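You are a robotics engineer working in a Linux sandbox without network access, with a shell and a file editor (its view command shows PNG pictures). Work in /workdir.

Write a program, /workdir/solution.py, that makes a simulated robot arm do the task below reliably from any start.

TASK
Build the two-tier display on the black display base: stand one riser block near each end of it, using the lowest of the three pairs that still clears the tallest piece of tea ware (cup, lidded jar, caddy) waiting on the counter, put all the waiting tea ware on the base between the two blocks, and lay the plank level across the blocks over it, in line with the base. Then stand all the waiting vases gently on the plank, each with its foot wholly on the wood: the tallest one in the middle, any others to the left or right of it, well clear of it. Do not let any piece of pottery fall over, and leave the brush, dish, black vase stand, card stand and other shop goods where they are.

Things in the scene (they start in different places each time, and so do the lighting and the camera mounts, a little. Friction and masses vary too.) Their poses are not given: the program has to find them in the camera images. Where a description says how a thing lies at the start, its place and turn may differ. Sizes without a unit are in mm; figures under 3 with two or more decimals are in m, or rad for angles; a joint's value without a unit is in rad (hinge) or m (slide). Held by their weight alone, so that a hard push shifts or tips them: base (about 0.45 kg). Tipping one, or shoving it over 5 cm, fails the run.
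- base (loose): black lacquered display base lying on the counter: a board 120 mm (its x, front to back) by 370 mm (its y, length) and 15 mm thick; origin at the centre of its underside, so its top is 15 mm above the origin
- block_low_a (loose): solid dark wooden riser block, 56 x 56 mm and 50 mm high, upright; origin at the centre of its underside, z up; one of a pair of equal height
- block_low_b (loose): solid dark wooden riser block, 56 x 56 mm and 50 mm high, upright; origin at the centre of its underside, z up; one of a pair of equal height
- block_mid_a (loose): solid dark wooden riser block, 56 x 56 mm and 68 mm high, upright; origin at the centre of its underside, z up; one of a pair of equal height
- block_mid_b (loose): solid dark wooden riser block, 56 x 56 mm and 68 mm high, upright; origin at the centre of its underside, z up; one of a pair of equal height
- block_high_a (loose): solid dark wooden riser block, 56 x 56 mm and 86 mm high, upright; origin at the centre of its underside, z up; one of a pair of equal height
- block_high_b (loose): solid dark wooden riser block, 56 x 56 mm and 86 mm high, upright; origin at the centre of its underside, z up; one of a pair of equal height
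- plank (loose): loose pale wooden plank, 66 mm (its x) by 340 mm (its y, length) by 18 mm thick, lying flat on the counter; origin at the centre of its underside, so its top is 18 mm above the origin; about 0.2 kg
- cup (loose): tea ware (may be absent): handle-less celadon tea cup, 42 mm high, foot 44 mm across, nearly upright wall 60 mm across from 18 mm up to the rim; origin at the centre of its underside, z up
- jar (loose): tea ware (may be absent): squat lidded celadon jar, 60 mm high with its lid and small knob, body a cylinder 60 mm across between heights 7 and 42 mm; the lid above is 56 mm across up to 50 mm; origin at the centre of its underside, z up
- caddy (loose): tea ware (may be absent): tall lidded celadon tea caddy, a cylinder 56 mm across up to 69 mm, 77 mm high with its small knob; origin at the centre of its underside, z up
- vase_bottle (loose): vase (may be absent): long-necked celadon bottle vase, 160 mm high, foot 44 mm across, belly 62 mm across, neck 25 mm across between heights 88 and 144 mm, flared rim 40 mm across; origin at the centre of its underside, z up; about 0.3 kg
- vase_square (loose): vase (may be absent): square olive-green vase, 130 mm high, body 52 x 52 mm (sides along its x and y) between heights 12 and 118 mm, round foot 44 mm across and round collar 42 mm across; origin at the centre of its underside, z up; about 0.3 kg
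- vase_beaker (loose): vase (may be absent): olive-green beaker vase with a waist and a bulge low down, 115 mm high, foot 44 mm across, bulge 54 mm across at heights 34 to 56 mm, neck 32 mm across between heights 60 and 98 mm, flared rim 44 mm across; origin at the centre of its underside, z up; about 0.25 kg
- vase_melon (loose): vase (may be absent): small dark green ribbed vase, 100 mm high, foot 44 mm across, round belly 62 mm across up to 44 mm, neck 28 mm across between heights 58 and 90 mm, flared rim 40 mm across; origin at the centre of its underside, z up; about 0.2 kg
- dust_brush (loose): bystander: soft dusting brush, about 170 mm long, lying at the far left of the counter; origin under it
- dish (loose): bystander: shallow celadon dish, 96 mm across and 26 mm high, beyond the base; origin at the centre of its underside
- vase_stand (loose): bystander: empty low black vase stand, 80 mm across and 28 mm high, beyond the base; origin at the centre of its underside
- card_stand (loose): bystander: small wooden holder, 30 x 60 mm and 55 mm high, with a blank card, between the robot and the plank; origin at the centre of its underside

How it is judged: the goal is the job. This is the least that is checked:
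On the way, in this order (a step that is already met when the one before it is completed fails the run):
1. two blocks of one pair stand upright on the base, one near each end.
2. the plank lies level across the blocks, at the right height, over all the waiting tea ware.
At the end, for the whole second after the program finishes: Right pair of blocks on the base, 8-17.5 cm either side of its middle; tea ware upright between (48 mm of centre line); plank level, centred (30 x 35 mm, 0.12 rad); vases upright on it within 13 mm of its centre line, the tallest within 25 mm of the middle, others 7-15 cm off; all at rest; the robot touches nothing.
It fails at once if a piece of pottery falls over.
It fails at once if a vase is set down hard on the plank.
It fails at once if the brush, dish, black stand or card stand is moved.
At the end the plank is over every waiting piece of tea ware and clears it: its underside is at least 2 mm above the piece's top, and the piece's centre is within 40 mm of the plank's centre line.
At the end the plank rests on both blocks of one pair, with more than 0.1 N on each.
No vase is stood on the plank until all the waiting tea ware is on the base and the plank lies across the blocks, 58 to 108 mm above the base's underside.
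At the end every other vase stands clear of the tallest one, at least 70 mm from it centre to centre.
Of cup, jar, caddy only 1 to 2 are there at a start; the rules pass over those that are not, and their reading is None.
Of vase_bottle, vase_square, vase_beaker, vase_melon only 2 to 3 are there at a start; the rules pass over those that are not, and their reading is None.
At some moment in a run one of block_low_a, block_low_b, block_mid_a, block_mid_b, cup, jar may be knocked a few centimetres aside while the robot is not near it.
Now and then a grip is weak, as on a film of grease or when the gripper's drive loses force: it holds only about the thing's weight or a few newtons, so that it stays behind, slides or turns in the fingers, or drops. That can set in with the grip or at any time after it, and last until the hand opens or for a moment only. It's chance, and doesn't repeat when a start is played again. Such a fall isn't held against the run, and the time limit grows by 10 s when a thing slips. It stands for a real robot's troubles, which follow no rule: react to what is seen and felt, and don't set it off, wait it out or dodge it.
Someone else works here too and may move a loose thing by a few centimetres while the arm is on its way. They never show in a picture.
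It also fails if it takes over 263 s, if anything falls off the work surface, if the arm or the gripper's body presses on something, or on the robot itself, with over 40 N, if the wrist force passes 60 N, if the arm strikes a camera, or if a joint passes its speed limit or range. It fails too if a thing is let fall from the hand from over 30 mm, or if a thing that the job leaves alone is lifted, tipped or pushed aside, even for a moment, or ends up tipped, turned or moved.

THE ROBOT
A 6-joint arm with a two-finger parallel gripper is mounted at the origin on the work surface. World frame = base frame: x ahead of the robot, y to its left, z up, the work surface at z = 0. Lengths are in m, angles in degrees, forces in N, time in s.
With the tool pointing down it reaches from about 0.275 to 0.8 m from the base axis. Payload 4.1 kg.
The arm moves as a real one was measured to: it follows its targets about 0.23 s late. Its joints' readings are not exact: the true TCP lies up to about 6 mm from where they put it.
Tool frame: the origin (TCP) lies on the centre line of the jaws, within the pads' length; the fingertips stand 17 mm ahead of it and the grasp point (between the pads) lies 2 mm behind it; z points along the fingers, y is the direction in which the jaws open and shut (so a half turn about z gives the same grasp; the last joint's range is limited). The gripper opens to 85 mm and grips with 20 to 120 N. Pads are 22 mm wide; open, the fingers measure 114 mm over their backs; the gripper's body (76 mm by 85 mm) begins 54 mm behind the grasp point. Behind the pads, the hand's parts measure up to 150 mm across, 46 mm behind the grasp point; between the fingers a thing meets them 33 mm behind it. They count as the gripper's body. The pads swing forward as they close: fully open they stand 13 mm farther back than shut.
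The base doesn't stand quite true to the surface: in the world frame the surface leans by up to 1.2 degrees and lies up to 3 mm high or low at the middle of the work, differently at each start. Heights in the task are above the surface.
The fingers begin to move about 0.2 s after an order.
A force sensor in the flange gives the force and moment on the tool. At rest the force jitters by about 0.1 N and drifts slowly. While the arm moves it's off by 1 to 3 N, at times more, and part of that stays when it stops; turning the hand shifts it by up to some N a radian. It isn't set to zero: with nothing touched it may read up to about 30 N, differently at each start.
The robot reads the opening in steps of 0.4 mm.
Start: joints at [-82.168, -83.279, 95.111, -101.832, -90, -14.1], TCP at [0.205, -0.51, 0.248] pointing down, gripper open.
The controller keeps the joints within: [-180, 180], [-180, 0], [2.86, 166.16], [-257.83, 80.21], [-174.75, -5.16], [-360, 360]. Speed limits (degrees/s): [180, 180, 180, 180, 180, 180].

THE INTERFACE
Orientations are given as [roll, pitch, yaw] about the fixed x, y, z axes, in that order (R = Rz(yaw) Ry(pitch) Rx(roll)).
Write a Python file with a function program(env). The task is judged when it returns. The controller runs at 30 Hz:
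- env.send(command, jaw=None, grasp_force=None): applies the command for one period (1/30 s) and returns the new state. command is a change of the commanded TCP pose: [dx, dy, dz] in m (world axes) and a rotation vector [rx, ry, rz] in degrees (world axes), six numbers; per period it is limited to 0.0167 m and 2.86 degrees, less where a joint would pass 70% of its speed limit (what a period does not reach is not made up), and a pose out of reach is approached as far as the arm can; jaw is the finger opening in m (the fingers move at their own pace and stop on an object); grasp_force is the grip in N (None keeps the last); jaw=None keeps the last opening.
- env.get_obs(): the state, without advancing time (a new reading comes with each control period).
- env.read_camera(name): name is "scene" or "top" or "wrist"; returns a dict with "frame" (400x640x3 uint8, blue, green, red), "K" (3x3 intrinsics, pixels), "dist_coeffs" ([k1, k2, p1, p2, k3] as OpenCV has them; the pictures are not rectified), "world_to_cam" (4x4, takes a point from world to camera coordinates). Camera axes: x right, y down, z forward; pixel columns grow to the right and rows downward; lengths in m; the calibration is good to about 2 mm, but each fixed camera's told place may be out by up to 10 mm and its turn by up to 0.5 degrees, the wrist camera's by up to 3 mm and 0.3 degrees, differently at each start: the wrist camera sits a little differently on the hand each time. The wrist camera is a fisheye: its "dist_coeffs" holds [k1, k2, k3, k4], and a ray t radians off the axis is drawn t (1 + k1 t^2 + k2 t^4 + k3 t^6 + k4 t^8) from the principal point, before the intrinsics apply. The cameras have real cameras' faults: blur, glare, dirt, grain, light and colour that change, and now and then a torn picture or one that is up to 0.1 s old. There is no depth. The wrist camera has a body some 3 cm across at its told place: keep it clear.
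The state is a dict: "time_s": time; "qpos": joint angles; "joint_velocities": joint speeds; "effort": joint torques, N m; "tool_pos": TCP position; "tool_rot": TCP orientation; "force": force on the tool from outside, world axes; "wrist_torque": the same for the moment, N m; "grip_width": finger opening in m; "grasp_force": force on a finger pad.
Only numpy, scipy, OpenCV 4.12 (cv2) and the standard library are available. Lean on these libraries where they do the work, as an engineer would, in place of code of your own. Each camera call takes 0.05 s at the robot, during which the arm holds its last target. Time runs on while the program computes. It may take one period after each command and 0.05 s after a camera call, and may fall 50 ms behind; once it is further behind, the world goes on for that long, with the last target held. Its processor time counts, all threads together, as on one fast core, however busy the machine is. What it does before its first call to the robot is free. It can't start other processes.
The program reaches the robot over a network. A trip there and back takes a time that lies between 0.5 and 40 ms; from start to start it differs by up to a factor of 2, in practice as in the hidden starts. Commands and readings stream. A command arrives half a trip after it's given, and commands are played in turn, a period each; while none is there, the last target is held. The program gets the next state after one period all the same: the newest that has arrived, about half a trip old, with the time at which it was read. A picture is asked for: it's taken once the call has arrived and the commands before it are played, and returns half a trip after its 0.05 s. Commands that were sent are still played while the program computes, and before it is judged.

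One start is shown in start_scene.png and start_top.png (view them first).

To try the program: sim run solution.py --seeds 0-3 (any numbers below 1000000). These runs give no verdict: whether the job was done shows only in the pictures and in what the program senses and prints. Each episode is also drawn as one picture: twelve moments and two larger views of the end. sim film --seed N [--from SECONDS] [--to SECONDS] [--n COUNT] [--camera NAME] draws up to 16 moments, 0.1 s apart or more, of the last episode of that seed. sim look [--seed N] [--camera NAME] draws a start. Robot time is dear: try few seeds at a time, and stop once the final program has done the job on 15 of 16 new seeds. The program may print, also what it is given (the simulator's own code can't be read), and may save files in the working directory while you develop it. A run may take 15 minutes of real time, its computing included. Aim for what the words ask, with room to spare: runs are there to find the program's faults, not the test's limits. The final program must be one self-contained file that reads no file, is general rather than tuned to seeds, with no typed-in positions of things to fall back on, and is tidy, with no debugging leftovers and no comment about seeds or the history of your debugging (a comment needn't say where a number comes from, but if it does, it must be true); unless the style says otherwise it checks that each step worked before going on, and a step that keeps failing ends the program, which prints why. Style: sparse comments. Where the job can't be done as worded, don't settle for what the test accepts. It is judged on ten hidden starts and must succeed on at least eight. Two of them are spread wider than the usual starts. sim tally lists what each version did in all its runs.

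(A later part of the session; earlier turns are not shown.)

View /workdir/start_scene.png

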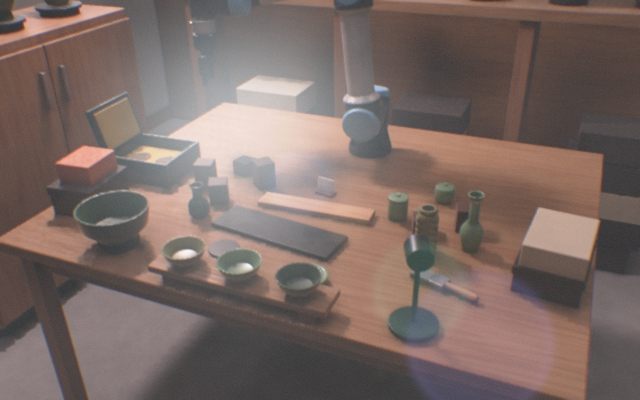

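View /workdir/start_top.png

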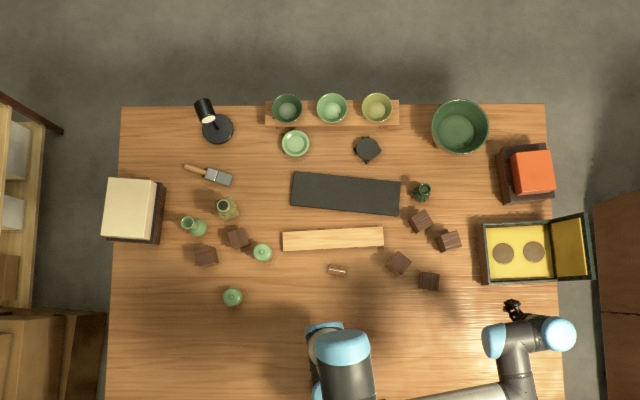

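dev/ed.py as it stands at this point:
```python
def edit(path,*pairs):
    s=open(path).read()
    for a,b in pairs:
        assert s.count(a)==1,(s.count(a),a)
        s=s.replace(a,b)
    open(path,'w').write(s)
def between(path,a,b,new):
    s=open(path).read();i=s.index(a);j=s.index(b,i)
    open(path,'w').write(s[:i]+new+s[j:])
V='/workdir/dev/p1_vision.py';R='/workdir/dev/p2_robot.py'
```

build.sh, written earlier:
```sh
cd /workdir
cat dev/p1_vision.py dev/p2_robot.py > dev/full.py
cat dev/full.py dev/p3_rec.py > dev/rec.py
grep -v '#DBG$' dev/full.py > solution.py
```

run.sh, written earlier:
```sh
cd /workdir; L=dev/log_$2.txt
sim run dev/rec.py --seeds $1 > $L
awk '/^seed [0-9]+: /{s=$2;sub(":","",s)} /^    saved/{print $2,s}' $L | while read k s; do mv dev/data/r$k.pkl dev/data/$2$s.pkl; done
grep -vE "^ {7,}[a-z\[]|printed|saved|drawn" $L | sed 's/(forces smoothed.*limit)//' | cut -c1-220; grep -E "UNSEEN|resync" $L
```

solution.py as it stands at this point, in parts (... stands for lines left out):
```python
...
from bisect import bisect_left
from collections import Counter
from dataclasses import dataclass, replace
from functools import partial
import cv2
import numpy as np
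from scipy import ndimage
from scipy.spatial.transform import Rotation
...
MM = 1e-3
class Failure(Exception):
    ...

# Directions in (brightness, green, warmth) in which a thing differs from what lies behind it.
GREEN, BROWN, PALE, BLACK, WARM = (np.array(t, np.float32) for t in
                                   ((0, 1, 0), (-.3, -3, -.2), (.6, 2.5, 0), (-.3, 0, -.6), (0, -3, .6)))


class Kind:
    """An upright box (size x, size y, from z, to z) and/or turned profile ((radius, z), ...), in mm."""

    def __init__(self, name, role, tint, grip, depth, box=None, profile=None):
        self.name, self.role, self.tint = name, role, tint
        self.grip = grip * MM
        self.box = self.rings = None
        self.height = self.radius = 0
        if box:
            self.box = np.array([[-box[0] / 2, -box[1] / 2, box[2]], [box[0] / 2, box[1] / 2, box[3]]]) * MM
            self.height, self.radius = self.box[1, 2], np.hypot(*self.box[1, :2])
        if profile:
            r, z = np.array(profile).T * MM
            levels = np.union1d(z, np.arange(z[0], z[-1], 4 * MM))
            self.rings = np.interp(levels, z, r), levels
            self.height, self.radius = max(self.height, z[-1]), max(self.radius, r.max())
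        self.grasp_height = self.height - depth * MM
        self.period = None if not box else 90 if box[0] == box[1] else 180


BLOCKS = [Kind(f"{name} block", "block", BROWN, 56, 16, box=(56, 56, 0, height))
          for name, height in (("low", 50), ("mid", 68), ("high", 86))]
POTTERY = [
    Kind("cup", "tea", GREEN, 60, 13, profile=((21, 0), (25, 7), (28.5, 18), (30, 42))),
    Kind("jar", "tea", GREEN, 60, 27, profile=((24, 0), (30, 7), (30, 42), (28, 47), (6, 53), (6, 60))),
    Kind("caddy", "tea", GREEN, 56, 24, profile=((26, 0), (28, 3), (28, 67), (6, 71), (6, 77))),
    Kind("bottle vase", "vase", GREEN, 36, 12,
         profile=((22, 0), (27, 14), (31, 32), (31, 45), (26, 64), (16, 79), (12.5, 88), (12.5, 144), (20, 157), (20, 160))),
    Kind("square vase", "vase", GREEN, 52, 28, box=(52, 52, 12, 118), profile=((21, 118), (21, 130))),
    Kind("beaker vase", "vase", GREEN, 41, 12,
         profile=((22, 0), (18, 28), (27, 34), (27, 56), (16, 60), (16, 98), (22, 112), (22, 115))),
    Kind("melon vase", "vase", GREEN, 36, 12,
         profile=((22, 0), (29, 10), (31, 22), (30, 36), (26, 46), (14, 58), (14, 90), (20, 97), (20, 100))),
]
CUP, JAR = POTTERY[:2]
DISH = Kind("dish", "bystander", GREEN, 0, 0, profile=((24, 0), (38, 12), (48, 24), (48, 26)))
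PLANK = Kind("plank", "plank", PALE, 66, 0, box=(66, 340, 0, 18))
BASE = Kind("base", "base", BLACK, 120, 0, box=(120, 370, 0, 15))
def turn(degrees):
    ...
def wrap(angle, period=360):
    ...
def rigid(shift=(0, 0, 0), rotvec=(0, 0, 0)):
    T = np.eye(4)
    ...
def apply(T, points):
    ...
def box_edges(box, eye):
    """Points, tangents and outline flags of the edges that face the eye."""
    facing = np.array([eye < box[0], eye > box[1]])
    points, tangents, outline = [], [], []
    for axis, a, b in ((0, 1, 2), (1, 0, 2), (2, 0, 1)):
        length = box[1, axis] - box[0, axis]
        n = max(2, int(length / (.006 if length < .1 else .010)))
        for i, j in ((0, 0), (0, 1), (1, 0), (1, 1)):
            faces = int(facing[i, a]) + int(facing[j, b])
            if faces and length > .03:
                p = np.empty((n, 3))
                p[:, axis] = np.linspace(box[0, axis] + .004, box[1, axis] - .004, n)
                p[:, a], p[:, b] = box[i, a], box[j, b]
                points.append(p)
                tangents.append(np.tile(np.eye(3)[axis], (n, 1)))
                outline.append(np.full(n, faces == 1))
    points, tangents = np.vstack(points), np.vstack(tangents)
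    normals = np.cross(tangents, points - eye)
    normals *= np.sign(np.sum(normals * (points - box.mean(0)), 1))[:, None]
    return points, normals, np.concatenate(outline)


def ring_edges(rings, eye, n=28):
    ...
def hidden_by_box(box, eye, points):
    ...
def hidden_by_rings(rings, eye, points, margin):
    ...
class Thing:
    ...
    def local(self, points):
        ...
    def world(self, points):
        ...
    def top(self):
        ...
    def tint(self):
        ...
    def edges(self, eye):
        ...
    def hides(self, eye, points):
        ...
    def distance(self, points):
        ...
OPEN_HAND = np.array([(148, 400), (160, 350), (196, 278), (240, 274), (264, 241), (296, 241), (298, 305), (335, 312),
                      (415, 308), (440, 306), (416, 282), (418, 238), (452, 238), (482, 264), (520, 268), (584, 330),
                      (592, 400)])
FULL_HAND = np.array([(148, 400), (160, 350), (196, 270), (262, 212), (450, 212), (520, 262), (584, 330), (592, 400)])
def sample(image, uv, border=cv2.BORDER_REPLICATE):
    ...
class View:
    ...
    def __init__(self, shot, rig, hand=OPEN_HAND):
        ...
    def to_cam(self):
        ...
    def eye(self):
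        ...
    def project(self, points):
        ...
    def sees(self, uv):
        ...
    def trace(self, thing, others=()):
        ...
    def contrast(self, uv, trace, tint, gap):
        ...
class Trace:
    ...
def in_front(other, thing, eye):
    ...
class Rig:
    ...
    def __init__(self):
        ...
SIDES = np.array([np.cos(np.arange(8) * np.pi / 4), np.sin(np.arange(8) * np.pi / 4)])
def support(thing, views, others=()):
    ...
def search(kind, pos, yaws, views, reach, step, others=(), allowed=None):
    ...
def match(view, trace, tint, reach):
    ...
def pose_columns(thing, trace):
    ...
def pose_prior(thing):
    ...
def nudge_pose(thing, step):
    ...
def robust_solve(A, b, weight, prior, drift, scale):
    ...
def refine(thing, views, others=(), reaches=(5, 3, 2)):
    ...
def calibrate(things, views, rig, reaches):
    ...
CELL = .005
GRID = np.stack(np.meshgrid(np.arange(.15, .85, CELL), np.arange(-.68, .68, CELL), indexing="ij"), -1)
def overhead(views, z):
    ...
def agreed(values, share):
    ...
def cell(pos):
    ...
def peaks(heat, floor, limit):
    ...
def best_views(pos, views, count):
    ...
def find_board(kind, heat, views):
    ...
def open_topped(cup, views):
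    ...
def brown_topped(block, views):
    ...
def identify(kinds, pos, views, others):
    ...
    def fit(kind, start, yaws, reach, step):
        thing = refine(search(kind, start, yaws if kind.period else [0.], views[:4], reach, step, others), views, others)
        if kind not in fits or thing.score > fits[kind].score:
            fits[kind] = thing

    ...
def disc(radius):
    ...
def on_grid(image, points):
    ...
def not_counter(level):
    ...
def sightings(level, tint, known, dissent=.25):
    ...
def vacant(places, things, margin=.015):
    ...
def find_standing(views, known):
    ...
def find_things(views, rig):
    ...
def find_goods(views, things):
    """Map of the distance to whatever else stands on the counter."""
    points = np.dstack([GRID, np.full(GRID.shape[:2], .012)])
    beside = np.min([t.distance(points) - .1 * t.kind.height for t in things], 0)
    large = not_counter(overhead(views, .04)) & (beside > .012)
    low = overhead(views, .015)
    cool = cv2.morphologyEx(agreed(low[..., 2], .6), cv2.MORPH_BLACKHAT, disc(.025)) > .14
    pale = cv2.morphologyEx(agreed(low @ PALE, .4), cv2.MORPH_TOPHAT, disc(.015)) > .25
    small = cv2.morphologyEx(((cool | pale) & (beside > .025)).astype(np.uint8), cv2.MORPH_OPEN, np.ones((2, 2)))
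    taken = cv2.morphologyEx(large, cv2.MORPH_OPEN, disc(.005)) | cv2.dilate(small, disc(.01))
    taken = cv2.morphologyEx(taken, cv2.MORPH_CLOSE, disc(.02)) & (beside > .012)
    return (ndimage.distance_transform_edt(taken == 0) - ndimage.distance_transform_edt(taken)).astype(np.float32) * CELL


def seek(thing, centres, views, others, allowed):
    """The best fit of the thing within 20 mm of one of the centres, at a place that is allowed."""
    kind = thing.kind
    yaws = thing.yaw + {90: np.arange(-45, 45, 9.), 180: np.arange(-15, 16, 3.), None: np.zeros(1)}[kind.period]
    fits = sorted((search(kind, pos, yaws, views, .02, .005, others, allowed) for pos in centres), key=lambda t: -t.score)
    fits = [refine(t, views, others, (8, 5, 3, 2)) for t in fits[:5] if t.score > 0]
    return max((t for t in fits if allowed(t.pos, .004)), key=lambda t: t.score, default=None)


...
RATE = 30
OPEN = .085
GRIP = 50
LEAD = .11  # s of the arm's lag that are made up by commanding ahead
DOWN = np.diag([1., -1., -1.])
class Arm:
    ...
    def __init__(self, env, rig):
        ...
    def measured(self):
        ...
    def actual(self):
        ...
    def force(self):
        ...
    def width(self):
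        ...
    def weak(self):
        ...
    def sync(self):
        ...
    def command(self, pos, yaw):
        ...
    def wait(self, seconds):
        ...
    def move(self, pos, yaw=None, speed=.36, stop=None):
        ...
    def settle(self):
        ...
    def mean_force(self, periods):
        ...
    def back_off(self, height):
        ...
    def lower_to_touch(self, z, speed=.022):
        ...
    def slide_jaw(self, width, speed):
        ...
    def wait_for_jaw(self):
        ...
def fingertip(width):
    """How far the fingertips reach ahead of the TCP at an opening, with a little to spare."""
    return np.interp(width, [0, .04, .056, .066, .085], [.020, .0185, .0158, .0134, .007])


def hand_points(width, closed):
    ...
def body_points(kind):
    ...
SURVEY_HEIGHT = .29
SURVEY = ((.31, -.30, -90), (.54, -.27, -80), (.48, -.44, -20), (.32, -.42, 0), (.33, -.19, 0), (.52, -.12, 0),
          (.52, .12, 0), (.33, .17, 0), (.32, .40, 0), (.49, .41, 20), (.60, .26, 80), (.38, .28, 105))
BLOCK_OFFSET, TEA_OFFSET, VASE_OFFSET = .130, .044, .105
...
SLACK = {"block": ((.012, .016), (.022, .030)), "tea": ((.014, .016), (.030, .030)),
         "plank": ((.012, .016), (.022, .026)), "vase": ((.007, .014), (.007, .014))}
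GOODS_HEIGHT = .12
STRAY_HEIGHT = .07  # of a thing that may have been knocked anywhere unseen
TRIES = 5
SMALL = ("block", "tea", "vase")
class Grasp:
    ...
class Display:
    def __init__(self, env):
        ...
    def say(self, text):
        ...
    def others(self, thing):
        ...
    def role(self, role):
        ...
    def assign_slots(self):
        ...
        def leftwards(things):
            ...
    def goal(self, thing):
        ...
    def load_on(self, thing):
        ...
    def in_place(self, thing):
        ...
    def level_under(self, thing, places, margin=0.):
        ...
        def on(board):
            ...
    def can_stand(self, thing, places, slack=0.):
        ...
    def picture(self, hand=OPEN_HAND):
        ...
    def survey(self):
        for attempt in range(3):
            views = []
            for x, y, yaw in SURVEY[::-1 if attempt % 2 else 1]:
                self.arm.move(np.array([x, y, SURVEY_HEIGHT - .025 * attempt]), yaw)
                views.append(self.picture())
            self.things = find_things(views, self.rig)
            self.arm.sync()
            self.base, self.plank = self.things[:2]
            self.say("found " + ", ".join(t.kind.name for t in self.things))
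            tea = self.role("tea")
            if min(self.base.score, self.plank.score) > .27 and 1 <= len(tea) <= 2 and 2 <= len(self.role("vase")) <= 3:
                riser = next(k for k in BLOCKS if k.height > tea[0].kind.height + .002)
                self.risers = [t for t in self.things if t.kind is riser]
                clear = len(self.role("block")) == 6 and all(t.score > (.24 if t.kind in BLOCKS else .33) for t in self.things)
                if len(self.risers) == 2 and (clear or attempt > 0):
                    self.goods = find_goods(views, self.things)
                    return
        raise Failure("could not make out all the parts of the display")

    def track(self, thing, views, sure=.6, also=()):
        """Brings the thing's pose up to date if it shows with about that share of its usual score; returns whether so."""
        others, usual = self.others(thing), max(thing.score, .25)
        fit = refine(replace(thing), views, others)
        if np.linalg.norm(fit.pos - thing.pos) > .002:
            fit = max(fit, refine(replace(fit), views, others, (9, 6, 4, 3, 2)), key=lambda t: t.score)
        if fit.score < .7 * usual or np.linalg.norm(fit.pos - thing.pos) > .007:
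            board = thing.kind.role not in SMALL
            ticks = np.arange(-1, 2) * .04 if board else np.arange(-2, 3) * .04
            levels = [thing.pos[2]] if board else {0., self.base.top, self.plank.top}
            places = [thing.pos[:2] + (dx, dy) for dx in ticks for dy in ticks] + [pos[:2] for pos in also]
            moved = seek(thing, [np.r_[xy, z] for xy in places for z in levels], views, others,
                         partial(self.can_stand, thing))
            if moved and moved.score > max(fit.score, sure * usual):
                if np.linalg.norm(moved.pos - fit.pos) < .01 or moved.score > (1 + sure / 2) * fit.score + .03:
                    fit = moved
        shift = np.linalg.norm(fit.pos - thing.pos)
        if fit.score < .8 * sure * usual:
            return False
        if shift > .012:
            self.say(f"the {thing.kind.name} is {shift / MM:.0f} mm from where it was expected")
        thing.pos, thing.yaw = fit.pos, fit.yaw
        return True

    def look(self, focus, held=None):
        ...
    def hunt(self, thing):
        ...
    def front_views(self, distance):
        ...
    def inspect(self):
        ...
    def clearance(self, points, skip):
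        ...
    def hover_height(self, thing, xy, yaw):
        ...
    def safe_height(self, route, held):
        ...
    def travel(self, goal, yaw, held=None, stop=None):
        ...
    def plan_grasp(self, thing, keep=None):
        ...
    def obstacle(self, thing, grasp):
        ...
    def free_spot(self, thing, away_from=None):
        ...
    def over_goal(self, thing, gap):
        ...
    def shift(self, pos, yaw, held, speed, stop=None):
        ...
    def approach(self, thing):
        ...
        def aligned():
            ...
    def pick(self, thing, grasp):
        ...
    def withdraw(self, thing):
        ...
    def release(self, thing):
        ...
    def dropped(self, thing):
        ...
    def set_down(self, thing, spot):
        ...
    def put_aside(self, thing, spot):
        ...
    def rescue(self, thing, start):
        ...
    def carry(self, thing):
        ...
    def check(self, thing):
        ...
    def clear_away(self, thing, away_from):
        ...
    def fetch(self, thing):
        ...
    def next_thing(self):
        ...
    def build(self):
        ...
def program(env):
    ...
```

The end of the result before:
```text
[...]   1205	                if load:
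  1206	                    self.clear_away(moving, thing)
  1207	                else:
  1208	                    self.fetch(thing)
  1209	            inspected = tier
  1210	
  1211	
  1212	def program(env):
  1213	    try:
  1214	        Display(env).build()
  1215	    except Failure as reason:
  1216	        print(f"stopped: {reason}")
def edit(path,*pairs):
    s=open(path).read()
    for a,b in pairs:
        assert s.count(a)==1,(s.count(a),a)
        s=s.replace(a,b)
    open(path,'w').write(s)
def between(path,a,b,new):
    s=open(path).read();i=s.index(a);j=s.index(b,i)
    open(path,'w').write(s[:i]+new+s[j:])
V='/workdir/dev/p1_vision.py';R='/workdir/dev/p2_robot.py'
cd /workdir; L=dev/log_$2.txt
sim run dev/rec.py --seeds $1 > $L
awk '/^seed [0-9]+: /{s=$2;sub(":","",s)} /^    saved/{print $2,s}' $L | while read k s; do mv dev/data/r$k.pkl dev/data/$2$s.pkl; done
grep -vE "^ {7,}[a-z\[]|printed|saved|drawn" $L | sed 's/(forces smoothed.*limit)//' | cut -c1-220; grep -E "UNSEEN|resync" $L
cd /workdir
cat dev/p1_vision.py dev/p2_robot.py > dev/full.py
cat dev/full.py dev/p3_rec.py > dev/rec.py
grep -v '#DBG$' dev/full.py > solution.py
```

```bash
cd /workdir/dev && python3 - <<'E'
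from ed import *
edit(V,
('''         profile=((22, 0), (27, 14), (31, 32), (31, 45), (26, 64), (16, 79), (12.5, 88), (12.5, 144), (20, 157), (20, 160))),''',
'''         profile=((22, 0), (27, 14), (31, 32), (31, 45), (26, 64), (16, 79), (12.5, 88), (12.5, 144), (20, 157),
                  (20, 160))),'''),
('''    """An upright box (size x, size y, from z, to z) and/or turned profile ((radius, z), ...), in mm."""''',
'''    """An upright box (size x, size y, from z, to z) and/or turned profile ((radius, z), ...), in mm.

    It is gripped with the TCP at depth below its top, where it is grip wide.
    """'''),
('Points, tangents and outline flags of the edges','Points, outward normals and outline flags of the edges'),
('''        thing = refine(search(kind, start, yaws if kind.period else [0.], views[:4], reach, step, others), views, others)
''','''        thing = search(kind, start, yaws if kind.period else [0.], views[:4], reach, step, others)
        refine(thing, views, others)
'''),
('''    return (ndimage.distance_transform_edt(taken == 0) - ndimage.distance_transform_edt(taken)).astype(np.float32) * CELL
''','''    cells = ndimage.distance_transform_edt(taken == 0) - ndimage.distance_transform_edt(taken)
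    return cells.astype(np.float32) * CELL
'''),
('''    fits = sorted((search(kind, pos, yaws, views, .02, .005, others, allowed) for pos in centres), key=lambda t: -t.score)
''','''    fits = [search(kind, pos, yaws, views, .02, .005, others, allowed) for pos in centres]
    fits.sort(key=lambda t: -t.score)
'''))
edit(R,
('at an opening, with a little to spare."""','at an opening."""'),
('''                clear = len(self.role("block")) == 6 and all(t.score > (.24 if t.kind in BLOCKS else .33) for t in self.things)
                if len(self.risers) == 2 and (clear or attempt > 0):''',
'''                clear = all(t.score > (.24 if t.kind in BLOCKS else .33) for t in self.things)
                if len(self.risers) == 2 and (clear and len(self.role("block")) == 6 or attempt > 0):'''),
('''"""Brings the thing's pose up to date if it shows with about that share of its usual score; returns whether so."""''',
'''"""Updates the thing's pose if it shows with about the share sure of its usual score; returns whether so."""'''))
E
cd ..; sh dev/build.sh; awk 'length>120{print FILENAME": "NR}' solution.py; python3 -m pyflakes solution.py 2>&1 | head; grep -n DBG dev/full.py; cat dev/t8.py; cat dev/t6.py
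```

```bash
cd /workdir && sim tally | tail -30
```

```text
558:        print("      fits", " | ".join(f"{t.kind.name[:6]} {t.pos[0]:.2f},{t.pos[1]:.2f} {t.score:.2f}" for t in fits))  #DBG
688:            print("   resync", p - self.sent[0], (r * self.sent[1].inv()).magnitude())  #DBG
711:            LOG.append((self.state["time_s"], self.actual[2] - z, push))  #DBG
713:                print(f"      touch at {1000 * (self.actual[2] - z):.1f} mm, push {push:.1f}")  #DBG
715:                print(f"      then {1000 * (self.actual[2] - z):.1f} mm, push {self.force[2] - free:.1f}")  #DBG
865:            for t in self.things: print("      ", t.kind.name, t.pos.round(4), round(t.yaw, 1), round(t.score, 2))  #DBG
866:            for M in (self.rig.mount, self.rig.counter): print("      ", (M[:3, 3] * 1000).round(1), Rotation.from_matrix(M[:3, :3]).as_rotvec(degrees=True).round(2))  #DBG
881:        first = fit.score  #DBG
895:        print(f"      track {thing.kind.name}: {first:.2f} {fit.score:.2f}/{thing.score:.2f} d={((fit.pos - thing.pos) * 1000).round(1)} {fit.yaw - thing.yaw:.1f}" + ("" if fit.score >= .8 * sure * usual else f" UNSEEN {sure}"))  #DBG
1024:        g = options[best]; print(f"      grasp {g.yaw:.0f} {g.width:.3f} {(g.pos - thing.pos).round(3)} room {known[best]:.3f} fingers {fingers[best]:.3f} goods {goods[best]:.3f}")  #DBG
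1107:        print(f"      closed {arm.width:.4f} force {arm.state['grasp_force']:.1f} dF {(arm.force - free) @ turn(arm.yaw)}")  #DBG
1156:        print("      at", thing.pos, self.arm.width)  #DBG
1202:            print("      off", (((thing.pos - self.goal(thing)[1]) @ turn(self.base.yaw)) * 1000).round(1), round(wrap(thing.yaw - self.base.yaw, 90), 1))  #DBG
1232:LOG = []  #DBG
# replay the tracker on recorded pictures, with real poses and with the belief displaced
import sys,io,contextlib
sys.path.insert(0,'dev')
from show import *
rng=np.random.default_rng(0)
class A: state={'time_s':0}
st={};tt=[]
for k in sys.argv[1:]:
    S=load(k)['shots']
    for s,n in list(zip(S[12:],S[13:])):
        if s['obs']['grip_width']<.07: continue
        v=view(s)
        d=Display.__new__(Display);d.arm=A;d.things=things(s);d.base,d.plank=d.things[:2]
        for i,t in enumerate(d.things):
            tr=v.trace(t,d.things)
            if t.kind is DISH or not tr or tr.share<.75 or np.linalg.norm(t.pos[:2]-s['obs']['tool_pos'][:2])>.17: continue
            sure=.6 if np.linalg.norm(t.pos[:2]-s['obs']['tool_pos'][:2])<.015 else .8
            p,y=t.pos.copy(),t.yaw
            with contextlib.redirect_stdout(io.StringIO()): ok=d.track(t,[v],sure)
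            if np.linalg.norm(t.pos-p)>.01 or not ok: print(k,round(s['obs']['time_s'],1),t.kind.name,sure,ok,(t.pos-p).round(3))
            if sure==.6 and ok:
                q=t.pos.copy();a=rng.uniform(0,6.3);r=rng.uniform(.012,.03 if t.kind.period==180 or t.kind.role=='vase' else .07)
                t.pos=q+r*np.array([np.cos(a),np.sin(a),0]);t.yaw+=rng.uniform(-10,10);t0=time.process_time()
                with contextlib.redirect_stdout(io.StringIO()): ok=d.track(t,[v],sure)
                tt.append(time.process_time()-t0)
                e=np.linalg.norm(t.pos-q);key='ok' if ok and e<.003 else 'unseen' if not ok else 'WRONG'
                st[key]=st.get(key,0)+1
                if key!='ok': print('   displaced',key,k,round(s['obs']['time_s'],1),t.kind.name,round(r,3),(t.pos-q).round(3))
            t.pos,t.yaw=p,y
print(st,np.mean(tt),max(tt))
import sys
sys.path.insert(0,'dev')
from show import *
G=[]
for a in sys.argv[1:]:
    k,*o=a.split(',');S=load(k)['shots'];o=int(o[0]) if o else 0;n=9 if k[0]=='b' else 12;sh=S[o:o+n]
    t0=time.process_time();rig=Rig();V=[View(s,rig) for s in sh]
    print(a);T=find_things(V,rig);g=find_goods(V,T);print('  ',round(time.process_time()-t0,1),[(t.kind.name,round(t.score,2)) for t in T])
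    m=np.dstack([agreed(overhead(V,.02)[...,0],.5)]*3)*100+128;m[g<0]*=[.3,.3,1.5];G.append(m[::-1,::-1].clip(0,255).astype(np.uint8))
G+=[G[0]*0]*(-len(G)%3)
cv2.imwrite('m.png',cv2.resize(np.vstack([np.hstack(G[i:i+3]) for i in range(0,len(G),3)]),None,fx=2,fy=2))
```

```text
version 1, dev/probe.py: 1 runs, on seeds 0; peak wrist force 0 N, highest fall 0 mm, largest shift of a thing to be left alone 0 mm
version 2, dev/survey.py: 6 runs, on seeds 0-5; peak wrist force 1 N, highest fall 0 mm, largest shift of a thing to be left alone 0 mm
version 3, dev/rec.py: 2 runs, on seeds 0-1; peak wrist force 18 N, highest fall 0 mm, largest shift of a thing to be left alone 0 mm
version 4, dev/rec.py: 6 runs, on seeds 2-7; peak wrist force 44 N, highest fall 0 mm, largest shift of a thing to be left alone 0 mm
version 5, dev/rec.py: 6 runs, on seeds 5,7-11; peak wrist force 68 N, highest fall 1 mm, largest shift of a thing to be left alone 0 mm
version 6, dev/rec.py: 8 runs, on seeds 7,9,12-17; peak wrist force 62 N, highest fall 0 mm, largest shift of a thing to be left alone 0 mm
version 7, dev/force.py: 1 runs, on seeds 16; peak wrist force 19 N, highest fall 0 mm, largest shift of a thing to be left alone 0 mm
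version 8, dev/rec.py: 4 runs, on seeds 12,18-20; peak wrist force 17 N, highest fall 0 mm, largest shift of a thing to be left alone 0 mm
version 9, dev/rec.py: 8 runs, on seeds 12,19,21-26; peak wrist force 21 N, highest fall 0 mm, largest shift of a thing to be left alone 0 mm
The program as it stands hasn't run.
```

```bash
cd /workdir && sed -i "s/d.base,d.plank=d.things\[:2\]/d.base,d.plank=d.things[:2];d.goods=GO;d.risers=[t for t in d.things if t.kind in BLOCKS][:2];d.slots={d.plank:0}/; s/    S=load(k)\['shots'\]/    S=load(k)['shots'];GO=load(k)['goods']/" dev/t8.py && (python3 dev/t8.py f21 f22 f23 f24 f25 f26 f12 f19 2>&1 | tail -40); python3 dev/t6.py f21 f22 f23 f24 f25 f26 | grep -v fits | cut -c1-400
```

```text
f21 44.1 low block 0.8 True [ 0.044 -0.02   0.   ]
f23 44.0 melon vase 0.8 False [0. 0. 0.]
f23 78.9 mid block 0.8 True [-0.039 -0.061  0.   ]
   displaced WRONG f23 125.4 plank 0.024 [0.004 0.041 0.   ]
   displaced WRONG f23 142.1 melon vase 0.014 [ 0.    -0.009  0.   ]
f24 122.0 low block 0.8 True [-0.033 -0.016  0.   ]
   displaced unseen f24 138.1 plank 0.02 [ 0.011 -0.016  0.   ]
   displaced unseen f25 113.6 plank 0.015 [0.015 0.002 0.   ]
f26 64.2 high block 0.8 False [0. 0. 0.]
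f26 65.5 high block 0.8 False [0. 0. 0.]
   displaced WRONG f26 79.0 mid block 0.016 [0.    0.012 0.   ]
f26 138.6 low block 0.8 True [-0.059 -0.038  0.   ]
f26 190.3 low block 0.8 True [-0.059 -0.038  0.   ]
f12 94.3 plank 0.8 False [0. 0. 0.]
f12 152.6 low block 0.8 True [0.072 0.009 0.   ]
f19 55.5 plank 0.8 False [0. 0. 0.]
f19 56.4 plank 0.8 False [0. 0. 0.]
f19 85.1 plank 0.8 False [0. 0. 0.]
{'ok': 191, 'WRONG': 3, 'unseen': 2} 0.14623756114795922 0.5155220919999977
f21
   6.5 [('base', 0.53), ('plank', 0.53), ('dish', 0.72), ('cup', 0.67), ('jar', 0.62), ('bottle vase', 0.58), ('beaker vase', 0.6), ('square vase', 0.55), ('high block', 0.63), ('mid block', 0.62), ('low block', 0.6), ('high block', 0.59), ('mid block', 0.59), ('low block', 0.54)]
f22
   5.7 [('base', 0.5), ('plank', 0.59), ('dish', 0.73), ('jar', 0.65), ('caddy', 0.61), ('beaker vase', 0.6), ('melon vase', 0.55), ('mid block', 0.55), ('low block', 0.47), ('low block', 0.43), ('high block', 0.42), ('mid block', 0.39), ('high block', 0.29)]
f23
   5.3 [('base', 0.46), ('plank', 0.57), ('cup', 0.64), ('melon vase', 0.48), ('square vase', 0.41), ('dish', 0.59), ('high block', 0.57), ('high block', 0.56), ('mid block', 0.5), ('low block', 0.47), ('mid block', 0.5), ('low block', 0.35)]
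f24
   5.5 [('base', 0.42), ('plank', 0.52), ('jar', 0.5), ('beaker vase', 0.5), ('caddy', 0.45), ('square vase', 0.42), ('dish', 0.58), ('mid block', 0.68), ('high block', 0.64), ('high block', 0.62), ('low block', 0.61), ('low block', 0.59), ('mid block', 0.52)]
f25
   5.4 [('base', 0.47), ('plank', 0.59), ('dish', 0.7), ('cup', 0.69), ('bottle vase', 0.64), ('square vase', 0.5), ('mid block', 0.6), ('low block', 0.57), ('low block', 0.57), ('high block', 0.57), ('high block', 0.55), ('mid block', 0.5)]
f26
   6.1 [('base', 0.43), ('plank', 0.49), ('dish', 0.69), ('cup', 0.63), ('jar', 0.54), ('beaker vase', 0.54), ('bottle vase', 0.53), ('square vase', 0.51), ('high block', 0.36), ('mid block', 0.35), ('low block', 0.33), ('low block', 0.32), ('mid block', 0.31), ('high block', 0.26)]
```

```bash
cd /workdir && sim run solution.py --seeds 100-103 | tee dev/final1.txt | cut -c1-260
```

```text
seed 100: ran (158.23 s, 6.47 s of it while the program computed)
  peaks (forces smoothed over 0.04 s; joint_speed as a share of its limit): {'wrist_N': 17.44, 'joint_speed': 0.51}; upsets: ['jar knocked at 7.6 s']
  printed:
      17.6 s  found base, plank, dish, cup, bottle vase, jar, melon vase, high block, low block, mid block, low block, high block, mid block
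      17.6 s  fetching the mid block
      40.5 s  fetching the mid block
      56.8 s  fetching the cup
      63.2 s  the grip on the cup is weak
      66.7 s  fetching the cup
      79.8 s  fetching the jar
     101.3 s  fetching the plank
     121.0 s  fetching the bottle vase
     137.6 s  fetching the melon vase
     156.9 s  the display is complete
seed 101: ran (149.28 s, 7.01 s of it while the program computed)
  peaks (forces smoothed over 0.04 s; joint_speed as a share of its limit): {'wrist_N': 21.64, 'joint_speed': 0.51}; upsets: ['block_low_a knocked at 28.5 s']
  printed:
      17.6 s  found base, plank, dish, caddy, bottle vase, square vase, mid block, low block, low block, high block, high block, mid block
      17.6 s  fetching the high block
      40.9 s  fetching the high block
      43.6 s  the low block is 44 mm from where it was expected
      58.1 s  fetching the caddy
      78.8 s  fetching the plank
      87.7 s  the grip on the plank is weak
      92.6 s  fetching the plank
     111.3 s  fetching the bottle vase
     127.7 s  fetching the square vase
     147.9 s  the display is complete
seed 102: ran (70.06 s, 17.32 s of it while the program computed)
  peaks (forces smoothed over 0.04 s; joint_speed as a share of its limit): {'wrist_N': 1.46, 'joint_speed': 0.51}; upsets: ['block_mid_a knocked at 10.1 s', 'block_low_a was moved 26 mm at 26.3 s']
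  printed:
      17.6 s  found base, plank, dish, caddy, bottle vase, square vase, low block, mid block, mid block, high block, low block
      40.6 s  found base, plank, dish, caddy, bottle vase, square vase, mid block, low block, high block, mid block, low block
      63.2 s  found base, plank, dish, caddy, bottle vase, square vase, mid block, low block, mid block, high block
    stopped: could not make out all the parts of the display
seed 103: ran (186.75 s, 8.51 s of it while the program computed)
  peaks (forces smoothed over 0.04 s; joint_speed as a share of its limit): {'wrist_N': 24.89, 'joint_speed': 0.51}; upsets: ['block_mid_b knocked at 21.9 s', 'block_low_a was moved 18 mm at 93.2 s']
  printed:
      17.6 s  found base, plank, dish, cup, bottle vase, jar, beaker vase, melon vase, mid block, high block, mid block, high block, low block, low block
      17.6 s  fetching the mid block
      27.5 s  the mid block is 43 mm from where it was expected
      41.9 s  fetching the mid block
      48.8 s  the grip on the mid block is weak
      52.1 s  fetching the mid block
      56.5 s  the grip on the mid block is weak
      59.6 s  fetching the mid block
      73.3 s  fetching the jar
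      91.4 s  fetching the cup
      93.9 s  the low block is 18 mm from where it was expected
     112.4 s  fetching the plank
     132.3 s  fetching the bottle vase
     147.9 s  fetching the melon vase
     163.7 s  fetching the beaker vase
     185.4 s  the display is complete
seed 100 drawn, picture: /workdir/pics/film_46_100.png
seed 101 drawn, picture: /workdir/pics/film_46_101.png
seed 102 drawn, picture: /workdir/pics/film_46_102.png
seed 103 drawn, picture: /workdir/pics/film_46_103.png
4 run
```

```bash
cd /workdir && cat dev/p3_rec.py; sim look --seed 102 --camera top
```

View /workdir/pics/film_46_102.png

```text


_program = program
def program(env):
    import pickle, traceback, copy
    np.set_printoptions(precision=3, suppress=True, legacy='1.25')
    shots, states, me = [], [], []
    class Env:
        def get_obs(self): return env.get_obs()
        def send(self, *a, **k):
            o = env.send(*a, **k); states.append(o); return o
        def read_camera(self, n):
            c = env.read_camera(n); d = me[0]
            shots.append(dict(c, obs=states[-1], things=[(t.kind.name, t.pos.copy(), t.yaw, t.score) for t in d.things], mount=d.rig.mount, counter=d.rig.counter)); return c
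    init = Display.__init__
    def hook(self, e): me.append(self); init(self, e)
    Display.__init__ = hook
    try: _program(Env())
    except BaseException: print(traceback.format_exc()[-1500:])
    Display.__init__ = init
    k = 0
    while True:
        try: f = open(f'/workdir/dev/data/r{k}.pkl', 'xb'); break
        except FileExistsError: k += 1
    pickle.dump(dict(shots=shots, states=states, log=LOG, goods=me[0].goods), f); f.close(); print('saved', k)
picture: /workdir/pics/look_10.png
```

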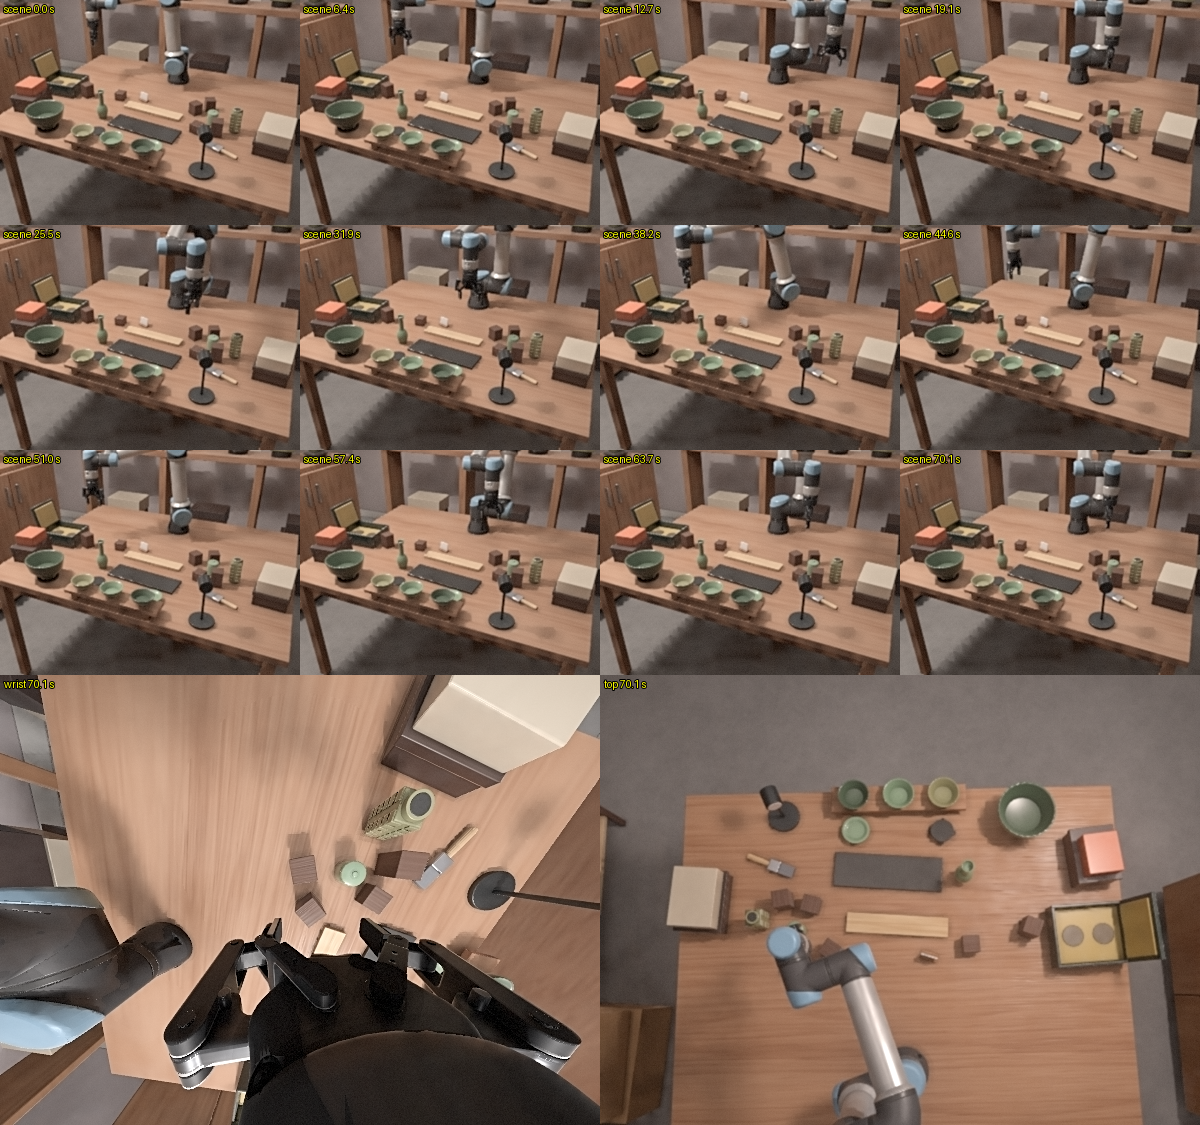

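```bash
cd /workdir && sh dev/run.sh 102 g; grep -E "fits|block" dev/log_g.txt | cut -c1-900 | head -40; python3 dev/t6.py g102 g102,12 g102,24 | cut -c1-900
```

```text
seed 102: ran (200.48 s, 18.62 s of it while the program computed)
  peaks : {'wrist_N': 21.8, 'joint_speed': 0.51}; upsets: ['block_mid_a knocked at 10.1 s', 'block_low_a was moved 26 mm at 26.4 s']
      17.6 s  found base, plank, dish, caddy, bottle vase, square vase, low block, mid block, mid block, high block, low block
      40.6 s  found base, plank, dish, caddy, bottle vase, square vase, mid block, low block, high block, mid block, low block
      63.1 s  found base, plank, dish, caddy, bottle vase, square vase, mid block, low block, high block, mid block, high block
      63.1 s  fetching the high block
      86.7 s  fetching the high block
     103.1 s  fetching the caddy
     109.9 s  the grip on the caddy is weak
     112.9 s  fetching the caddy
     118.5 s  the grip on the caddy is weak
     123.7 s  fetching the caddy
     141.8 s  fetching the plank
     161.4 s  fetching the bottle vase
     176.5 s  fetching the square vase
     198.2 s  the display is complete
1 run
          track caddy: 0.32 0.32/0.55 d=[ 0.5 -1.8  0. ] 0.0 UNSEEN 0.8
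          track caddy: 0.34 0.34/0.55 d=[-0.1 -2.   0. ] 0.0 UNSEEN 0.8
  peaks (forces smoothed over 0.04 s; joint_speed as a share of its limit): {'wrist_N': 21.8, 'joint_speed': 0.51}; upsets: ['block_mid_a knocked at 10.1 s', 'block_low_a was moved 26 mm at 26.4 s']
          fits caddy 0.46,0.35 0.54 | dish 0.81,0.15 0.72 | jar 0.36,-0.67 0.20 | bottle 0.64,-0.21 0.51 | square 0.50,0.47 0.46 | jar 0.36,-0.56 0.16 | caddy 0.47,-0.60 0.17
          fits caddy 0.46,0.35 0.68 | caddy 0.46,0.35 0.68 | jar 0.36,-0.56 0.16 | jar 0.36,-0.64 0.20 | square 0.50,0.47 0.56 | beaker 0.48,-0.58 0.17 | bottle 0.64,-0.21 0.65 | bottle 0.64,-0.21 0.66 | square 0.50,0.47 0.56
          fits low bl 0.39,0.23 0.20 | mid bl 0.39,0.23 0.30 | high b 0.39,0.23 0.16 | low bl 0.35,0.33 0.21 | mid bl 0.35,0.33 0.35 | high b 0.35,0.33 0.21 | low bl 0.56,0.39 0.14 | mid bl 0.56,0.39 0.20 | high b 0.56,0.39 0.29 | low bl 0.57,0.29 0.27 | mid bl 0.57,0.29 0.16 | high b 0.57,0.29 0.13 | low bl 0.40,-0.23 0.35 | mid bl 0.40,-0.23 0.16 | high b 0.40,-0.23 0.18 | high b 0.39,-0.47 0.10 | low bl 0.78,-0.33 0.11 | mid bl 0.74,-0.10 0.10 | mid bl 0.77,-0.12 0.12 | low bl 0.77,-0.17 0.11 | low bl 0.37,0.47 0.06 | mid bl 0.18,-0.62 0.06
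      17.6 s  found base, plank, dish, caddy, bottle vase, square vase, low block, mid block, mid block, high block, low block
           low block [ 0.401 -0.228  0.   ] 2.2 0.35
           mid block [0.351 0.327 0.   ] 25.1 0.35
           mid block [0.394 0.234 0.   ] 54.4 0.31
           high block [0.563 0.391 0.   ] 8.9 0.28
           low block [0.572 0.293 0.   ] 74.3 0.27
          fits caddy 0.46,0.35 0.53 | dish 0.81,0.15 0.73 | jar 0.36,-0.64 0.20 | bottle 0.64,-0.21 0.48 | square 0.50,0.47 0.46 | jar 0.48,-0.67 0.20 | jar 0.48,-0.54 0.15
          fits caddy 0.46,0.35 0.68 | caddy 0.46,0.35 0.68 | jar 0.36,-0.63 0.19 | square 0.50,0.47 0.57 | bottle 0.64,-0.21 0.68 | beaker 0.48,-0.58 0.15
          fits low bl 0.35,0.33 0.22 | mid bl 0.35,0.33 0.35 | high b 0.35,0.33 0.23 | low bl 0.39,0.23 0.16 | mid bl 0.39,0.23 0.23 | high b 0.39,0.23 0.12 | low bl 0.55,0.30 0.18 | mid bl 0.55,0.30 0.10 | high b 0.55,0.30 0.11 | low bl 0.56,0.39 0.14 | mid bl 0.56,0.39 0.19 | high b 0.56,0.39 0.31 | low bl 0.40,-0.23 0.32 | mid bl 0.40,-0.23 0.14 | low bl 0.81,0.23 0.11 | low bl 0.62,-0.17 0.09 | mid bl 0.39,-0.47 0.10 | mid bl 0.33,-0.48 0.09 | high b 0.75,-0.10 0.12
      40.6 s  found base, plank, dish, caddy, bottle vase, square vase, mid block, low block, high block, mid block, low block
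           mid block [0.351 0.327 0.   ] 24.9 0.35
           low block [ 0.401 -0.228  0.   ] 2.0 0.32
           high block [0.564 0.391 0.   ] 8.8 0.29
           mid block [0.394 0.234 0.   ] 53.7 0.23
           low block [0.548 0.3   0.   ] 73.8 0.18
          fits caddy 0.46,0.35 0.54 | dish 0.81,0.15 0.73 | square 0.36,-0.61 0.20 | bottle 0.64,-0.21 0.48 | jar 0.47,-0.62 0.20 | square 0.50,0.47 0.46
          fits caddy 0.46,0.35 0.69 | caddy 0.46,0.35 0.69 | square 0.36,-0.61 0.20 | jar 0.47,-0.62 0.20 | bottle 0.64,-0.21 0.69 | square 0.48,-0.60 0.18 | square 0.50,0.47 0.57 | dish 0.81,0.15 0.74
          fits low bl 0.35,0.33 0.22 | mid bl 0.35,0.33 0.34 | high b 0.35,0.33 0.23 | low bl 0.39,0.23 0.17 | mid bl 0.39,0.23 0.24 | high b 0.39,0.23 0.13 | low bl 0.40,-0.23 0.33 | high b 0.77,-0.16 0.11 | low bl 0.72,0.14 0.12 | high b 0.41,-0.34 0.08 | mid bl 0.32,0.68 0.08 | mid bl 0.36,0.47 0.06 | low bl 0.45,-0.42 0.09 | mid bl 0.45,-0.43 0.14 | high b 0.45,-0.43 0.22 | high b 0.56,0.39 0.27
      63.1 s  found base, plank, dish, caddy, bottle vase, square vase, mid block, low block, high block, mid block, high block
           mid block [0.351 0.327 0.   ] 24.8 0.35
           low block [ 0.401 -0.228  0.   ] 2.1 0.24
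           high block [0.563 0.391 0.   ] 98.5 0.24
           mid block [0.394 0.234 0.   ] 53.9 0.22
           high block [ 0.451 -0.426  0.   ] 69.5 0.22
      63.1 s  fetching the high block
          track high block: 0.34 0.34/0.22 d=[-0.8 -0.4  0. ] -1.2
          track low block: 0.46 0.46/0.24 d=[-0.1  0.3  0. ] 0.2
          track high block: 0.36 0.36/0.22 d=[0.7 0.4 0. ] -0.0
          track low block: 0.45 0.45/0.24 d=[1.1 0.8 0. ] -0.0
          track high block: 0.32 0.32/0.22 d=[0.7 0.6 0. ] -0.5
      86.7 s  fetching the high block
          track high block: 0.32 0.32/0.24 d=[-0.6 -0.3  0. ] 1.1
          track high block: 0.27 0.27/0.24 d=[0.  0.5 0. ] 0.2
          track high block: 0.54 0.54/0.24 d=[0.6 0.4 0. ] -0.4
          track mid block: 0.38 0.38/0.35 d=[-0.7  0.1  0. ] 0.6
          track mid block: 0.39 0.39/0.35 d=[0.2 0.  0. ] -0.1
g102
      fits caddy 0.46,0.35 0.54 | dish 0.81,0.15 0.72 | jar 0.36,-0.67 0.20 | bottle 0.64,-0.21 0.51 | square 0.50,0.47 0.46 | jar 0.36,-0.56 0.16 | caddy 0.47,-0.60 0.17
      fits caddy 0.46,0.35 0.68 | caddy 0.46,0.35 0.68 | jar 0.36,-0.56 0.16 | jar 0.36,-0.64 0.20 | square 0.50,0.47 0.56 | beaker 0.48,-0.58 0.17 | bottle 0.64,-0.21 0.65 | bottle 0.64,-0.21 0.66 | square 0.50,0.47 0.56
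      fits low bl 0.39,0.23 0.20 | mid bl 0.39,0.23 0.30 | high b 0.39,0.23 0.16 | low bl 0.35,0.33 0.21 | mid bl 0.35,0.33 0.35 | high b 0.35,0.33 0.21 | low bl 0.56,0.39 0.14 | mid bl 0.56,0.39 0.20 | high b 0.56,0.39 0.29 | low bl 0.57,0.29 0.27 | mid bl 0.57,0.29 0.16 | high b 0.57,0.29 0.13 | low bl 0.40,-0.23 0.35 | mid bl 0.40,-0.23 0.16 | high b 0.40,-0.23 0.18 | high b 0.39,-0.47 0.10 | low bl 0.78,-0.33 0.11 | mid bl 0.74,-0.10 0.10 | mid bl 0.77,-0.12 0.12 | low bl 0.77,-0.17 0.11 | low bl 0.37,0.47 0.06 | mid bl 0.18,-0.62 0.06
   5.6 [('base', 0.41), ('plank', 0.51), ('dish', 0.73), ('caddy', 0.54), ('bottle vase', 0.5), ('square vase', 0.46), ('low block', 0.35), ('mid block', 0.35), ('mid block', 0.31), ('high block', 0.28), ('low block', 0.27)]
g102,12
      fits caddy 0.46,0.35 0.53 | dish 0.81,0.15 0.73 | bottle 0.64,-0.21 0.49 | square 0.50,0.47 0.46 | jar 0.48,-0.67 0.20 | beaker 0.48,-0.58 0.15
      fits caddy 0.46,0.35 0.68 | caddy 0.46,0.35 0.68 | square 0.50,0.47 0.56 | bottle 0.64,-0.21 0.70 | beaker 0.48,-0.58 0.15
      fits low bl 0.35,0.33 0.21 | mid bl 0.35,0.33 0.35 | high b 0.35,0.33 0.23 | low bl 0.39,0.23 0.15 | mid bl 0.39,0.23 0.23 | high b 0.39,0.23 0.12 | low bl 0.55,0.30 0.18 | mid bl 0.55,0.30 0.10 | high b 0.55,0.30 0.11 | low bl 0.56,0.39 0.14 | mid bl 0.56,0.39 0.19 | high b 0.56,0.39 0.30 | low bl 0.40,-0.23 0.32 | mid bl 0.40,-0.23 0.14 | low bl 0.76,0.21 0.11 | low bl 0.62,-0.17 0.09 | high b 0.75,-0.10 0.12 | high b 0.33,-0.47 0.09 | high b 0.16,0.57 0.08
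   5.1 [('base', 0.41), ('plank', 0.48), ('dish', 0.73), ('caddy', 0.53), ('bottle vase', 0.5), ('square vase', 0.47), ('mid block', 0.35), ('low block', 0.32), ('high block', 0.29), ('mid block', 0.23), ('low block', 0.18)]
g102,24
      fits caddy 0.46,0.35 0.54 | dish 0.81,0.15 0.73 | square 0.36,-0.61 0.22 | bottle 0.64,-0.21 0.48 | square 0.48,-0.60 0.20 | square 0.50,0.47 0.45
      fits caddy 0.46,0.35 0.68 | square 0.36,-0.60 0.21 | caddy 0.46,0.35 0.68 | square 0.48,-0.60 0.20 | bottle 0.64,-0.21 0.71 | square 0.48,-0.60 0.19 | square 0.50,0.47 0.56
      fits low bl 0.35,0.33 0.22 | mid bl 0.35,0.33 0.34 | high b 0.35,0.33 0.23 | low bl 0.39,0.24 0.16 | mid bl 0.39,0.23 0.24 | high b 0.39,0.24 0.13 | low bl 0.40,-0.23 0.33 | high b 0.77,-0.16 0.11 | high b 0.41,-0.34 0.08 | high b 0.36,0.47 0.06 | mid bl 0.32,0.68 0.08 | low bl 0.56,0.44 0.05 | low bl 0.45,-0.43 0.09 | mid bl 0.45,-0.43 0.15 | high b 0.45,-0.43 0.22
   5.1 [('base', 0.41), ('plank', 0.46), ('dish', 0.72), ('caddy', 0.55), ('bottle vase', 0.49), ('square vase', 0.46), ('mid block', 0.35), ('low block', 0.24), ('mid block', 0.22), ('high block', 0.22)]
```

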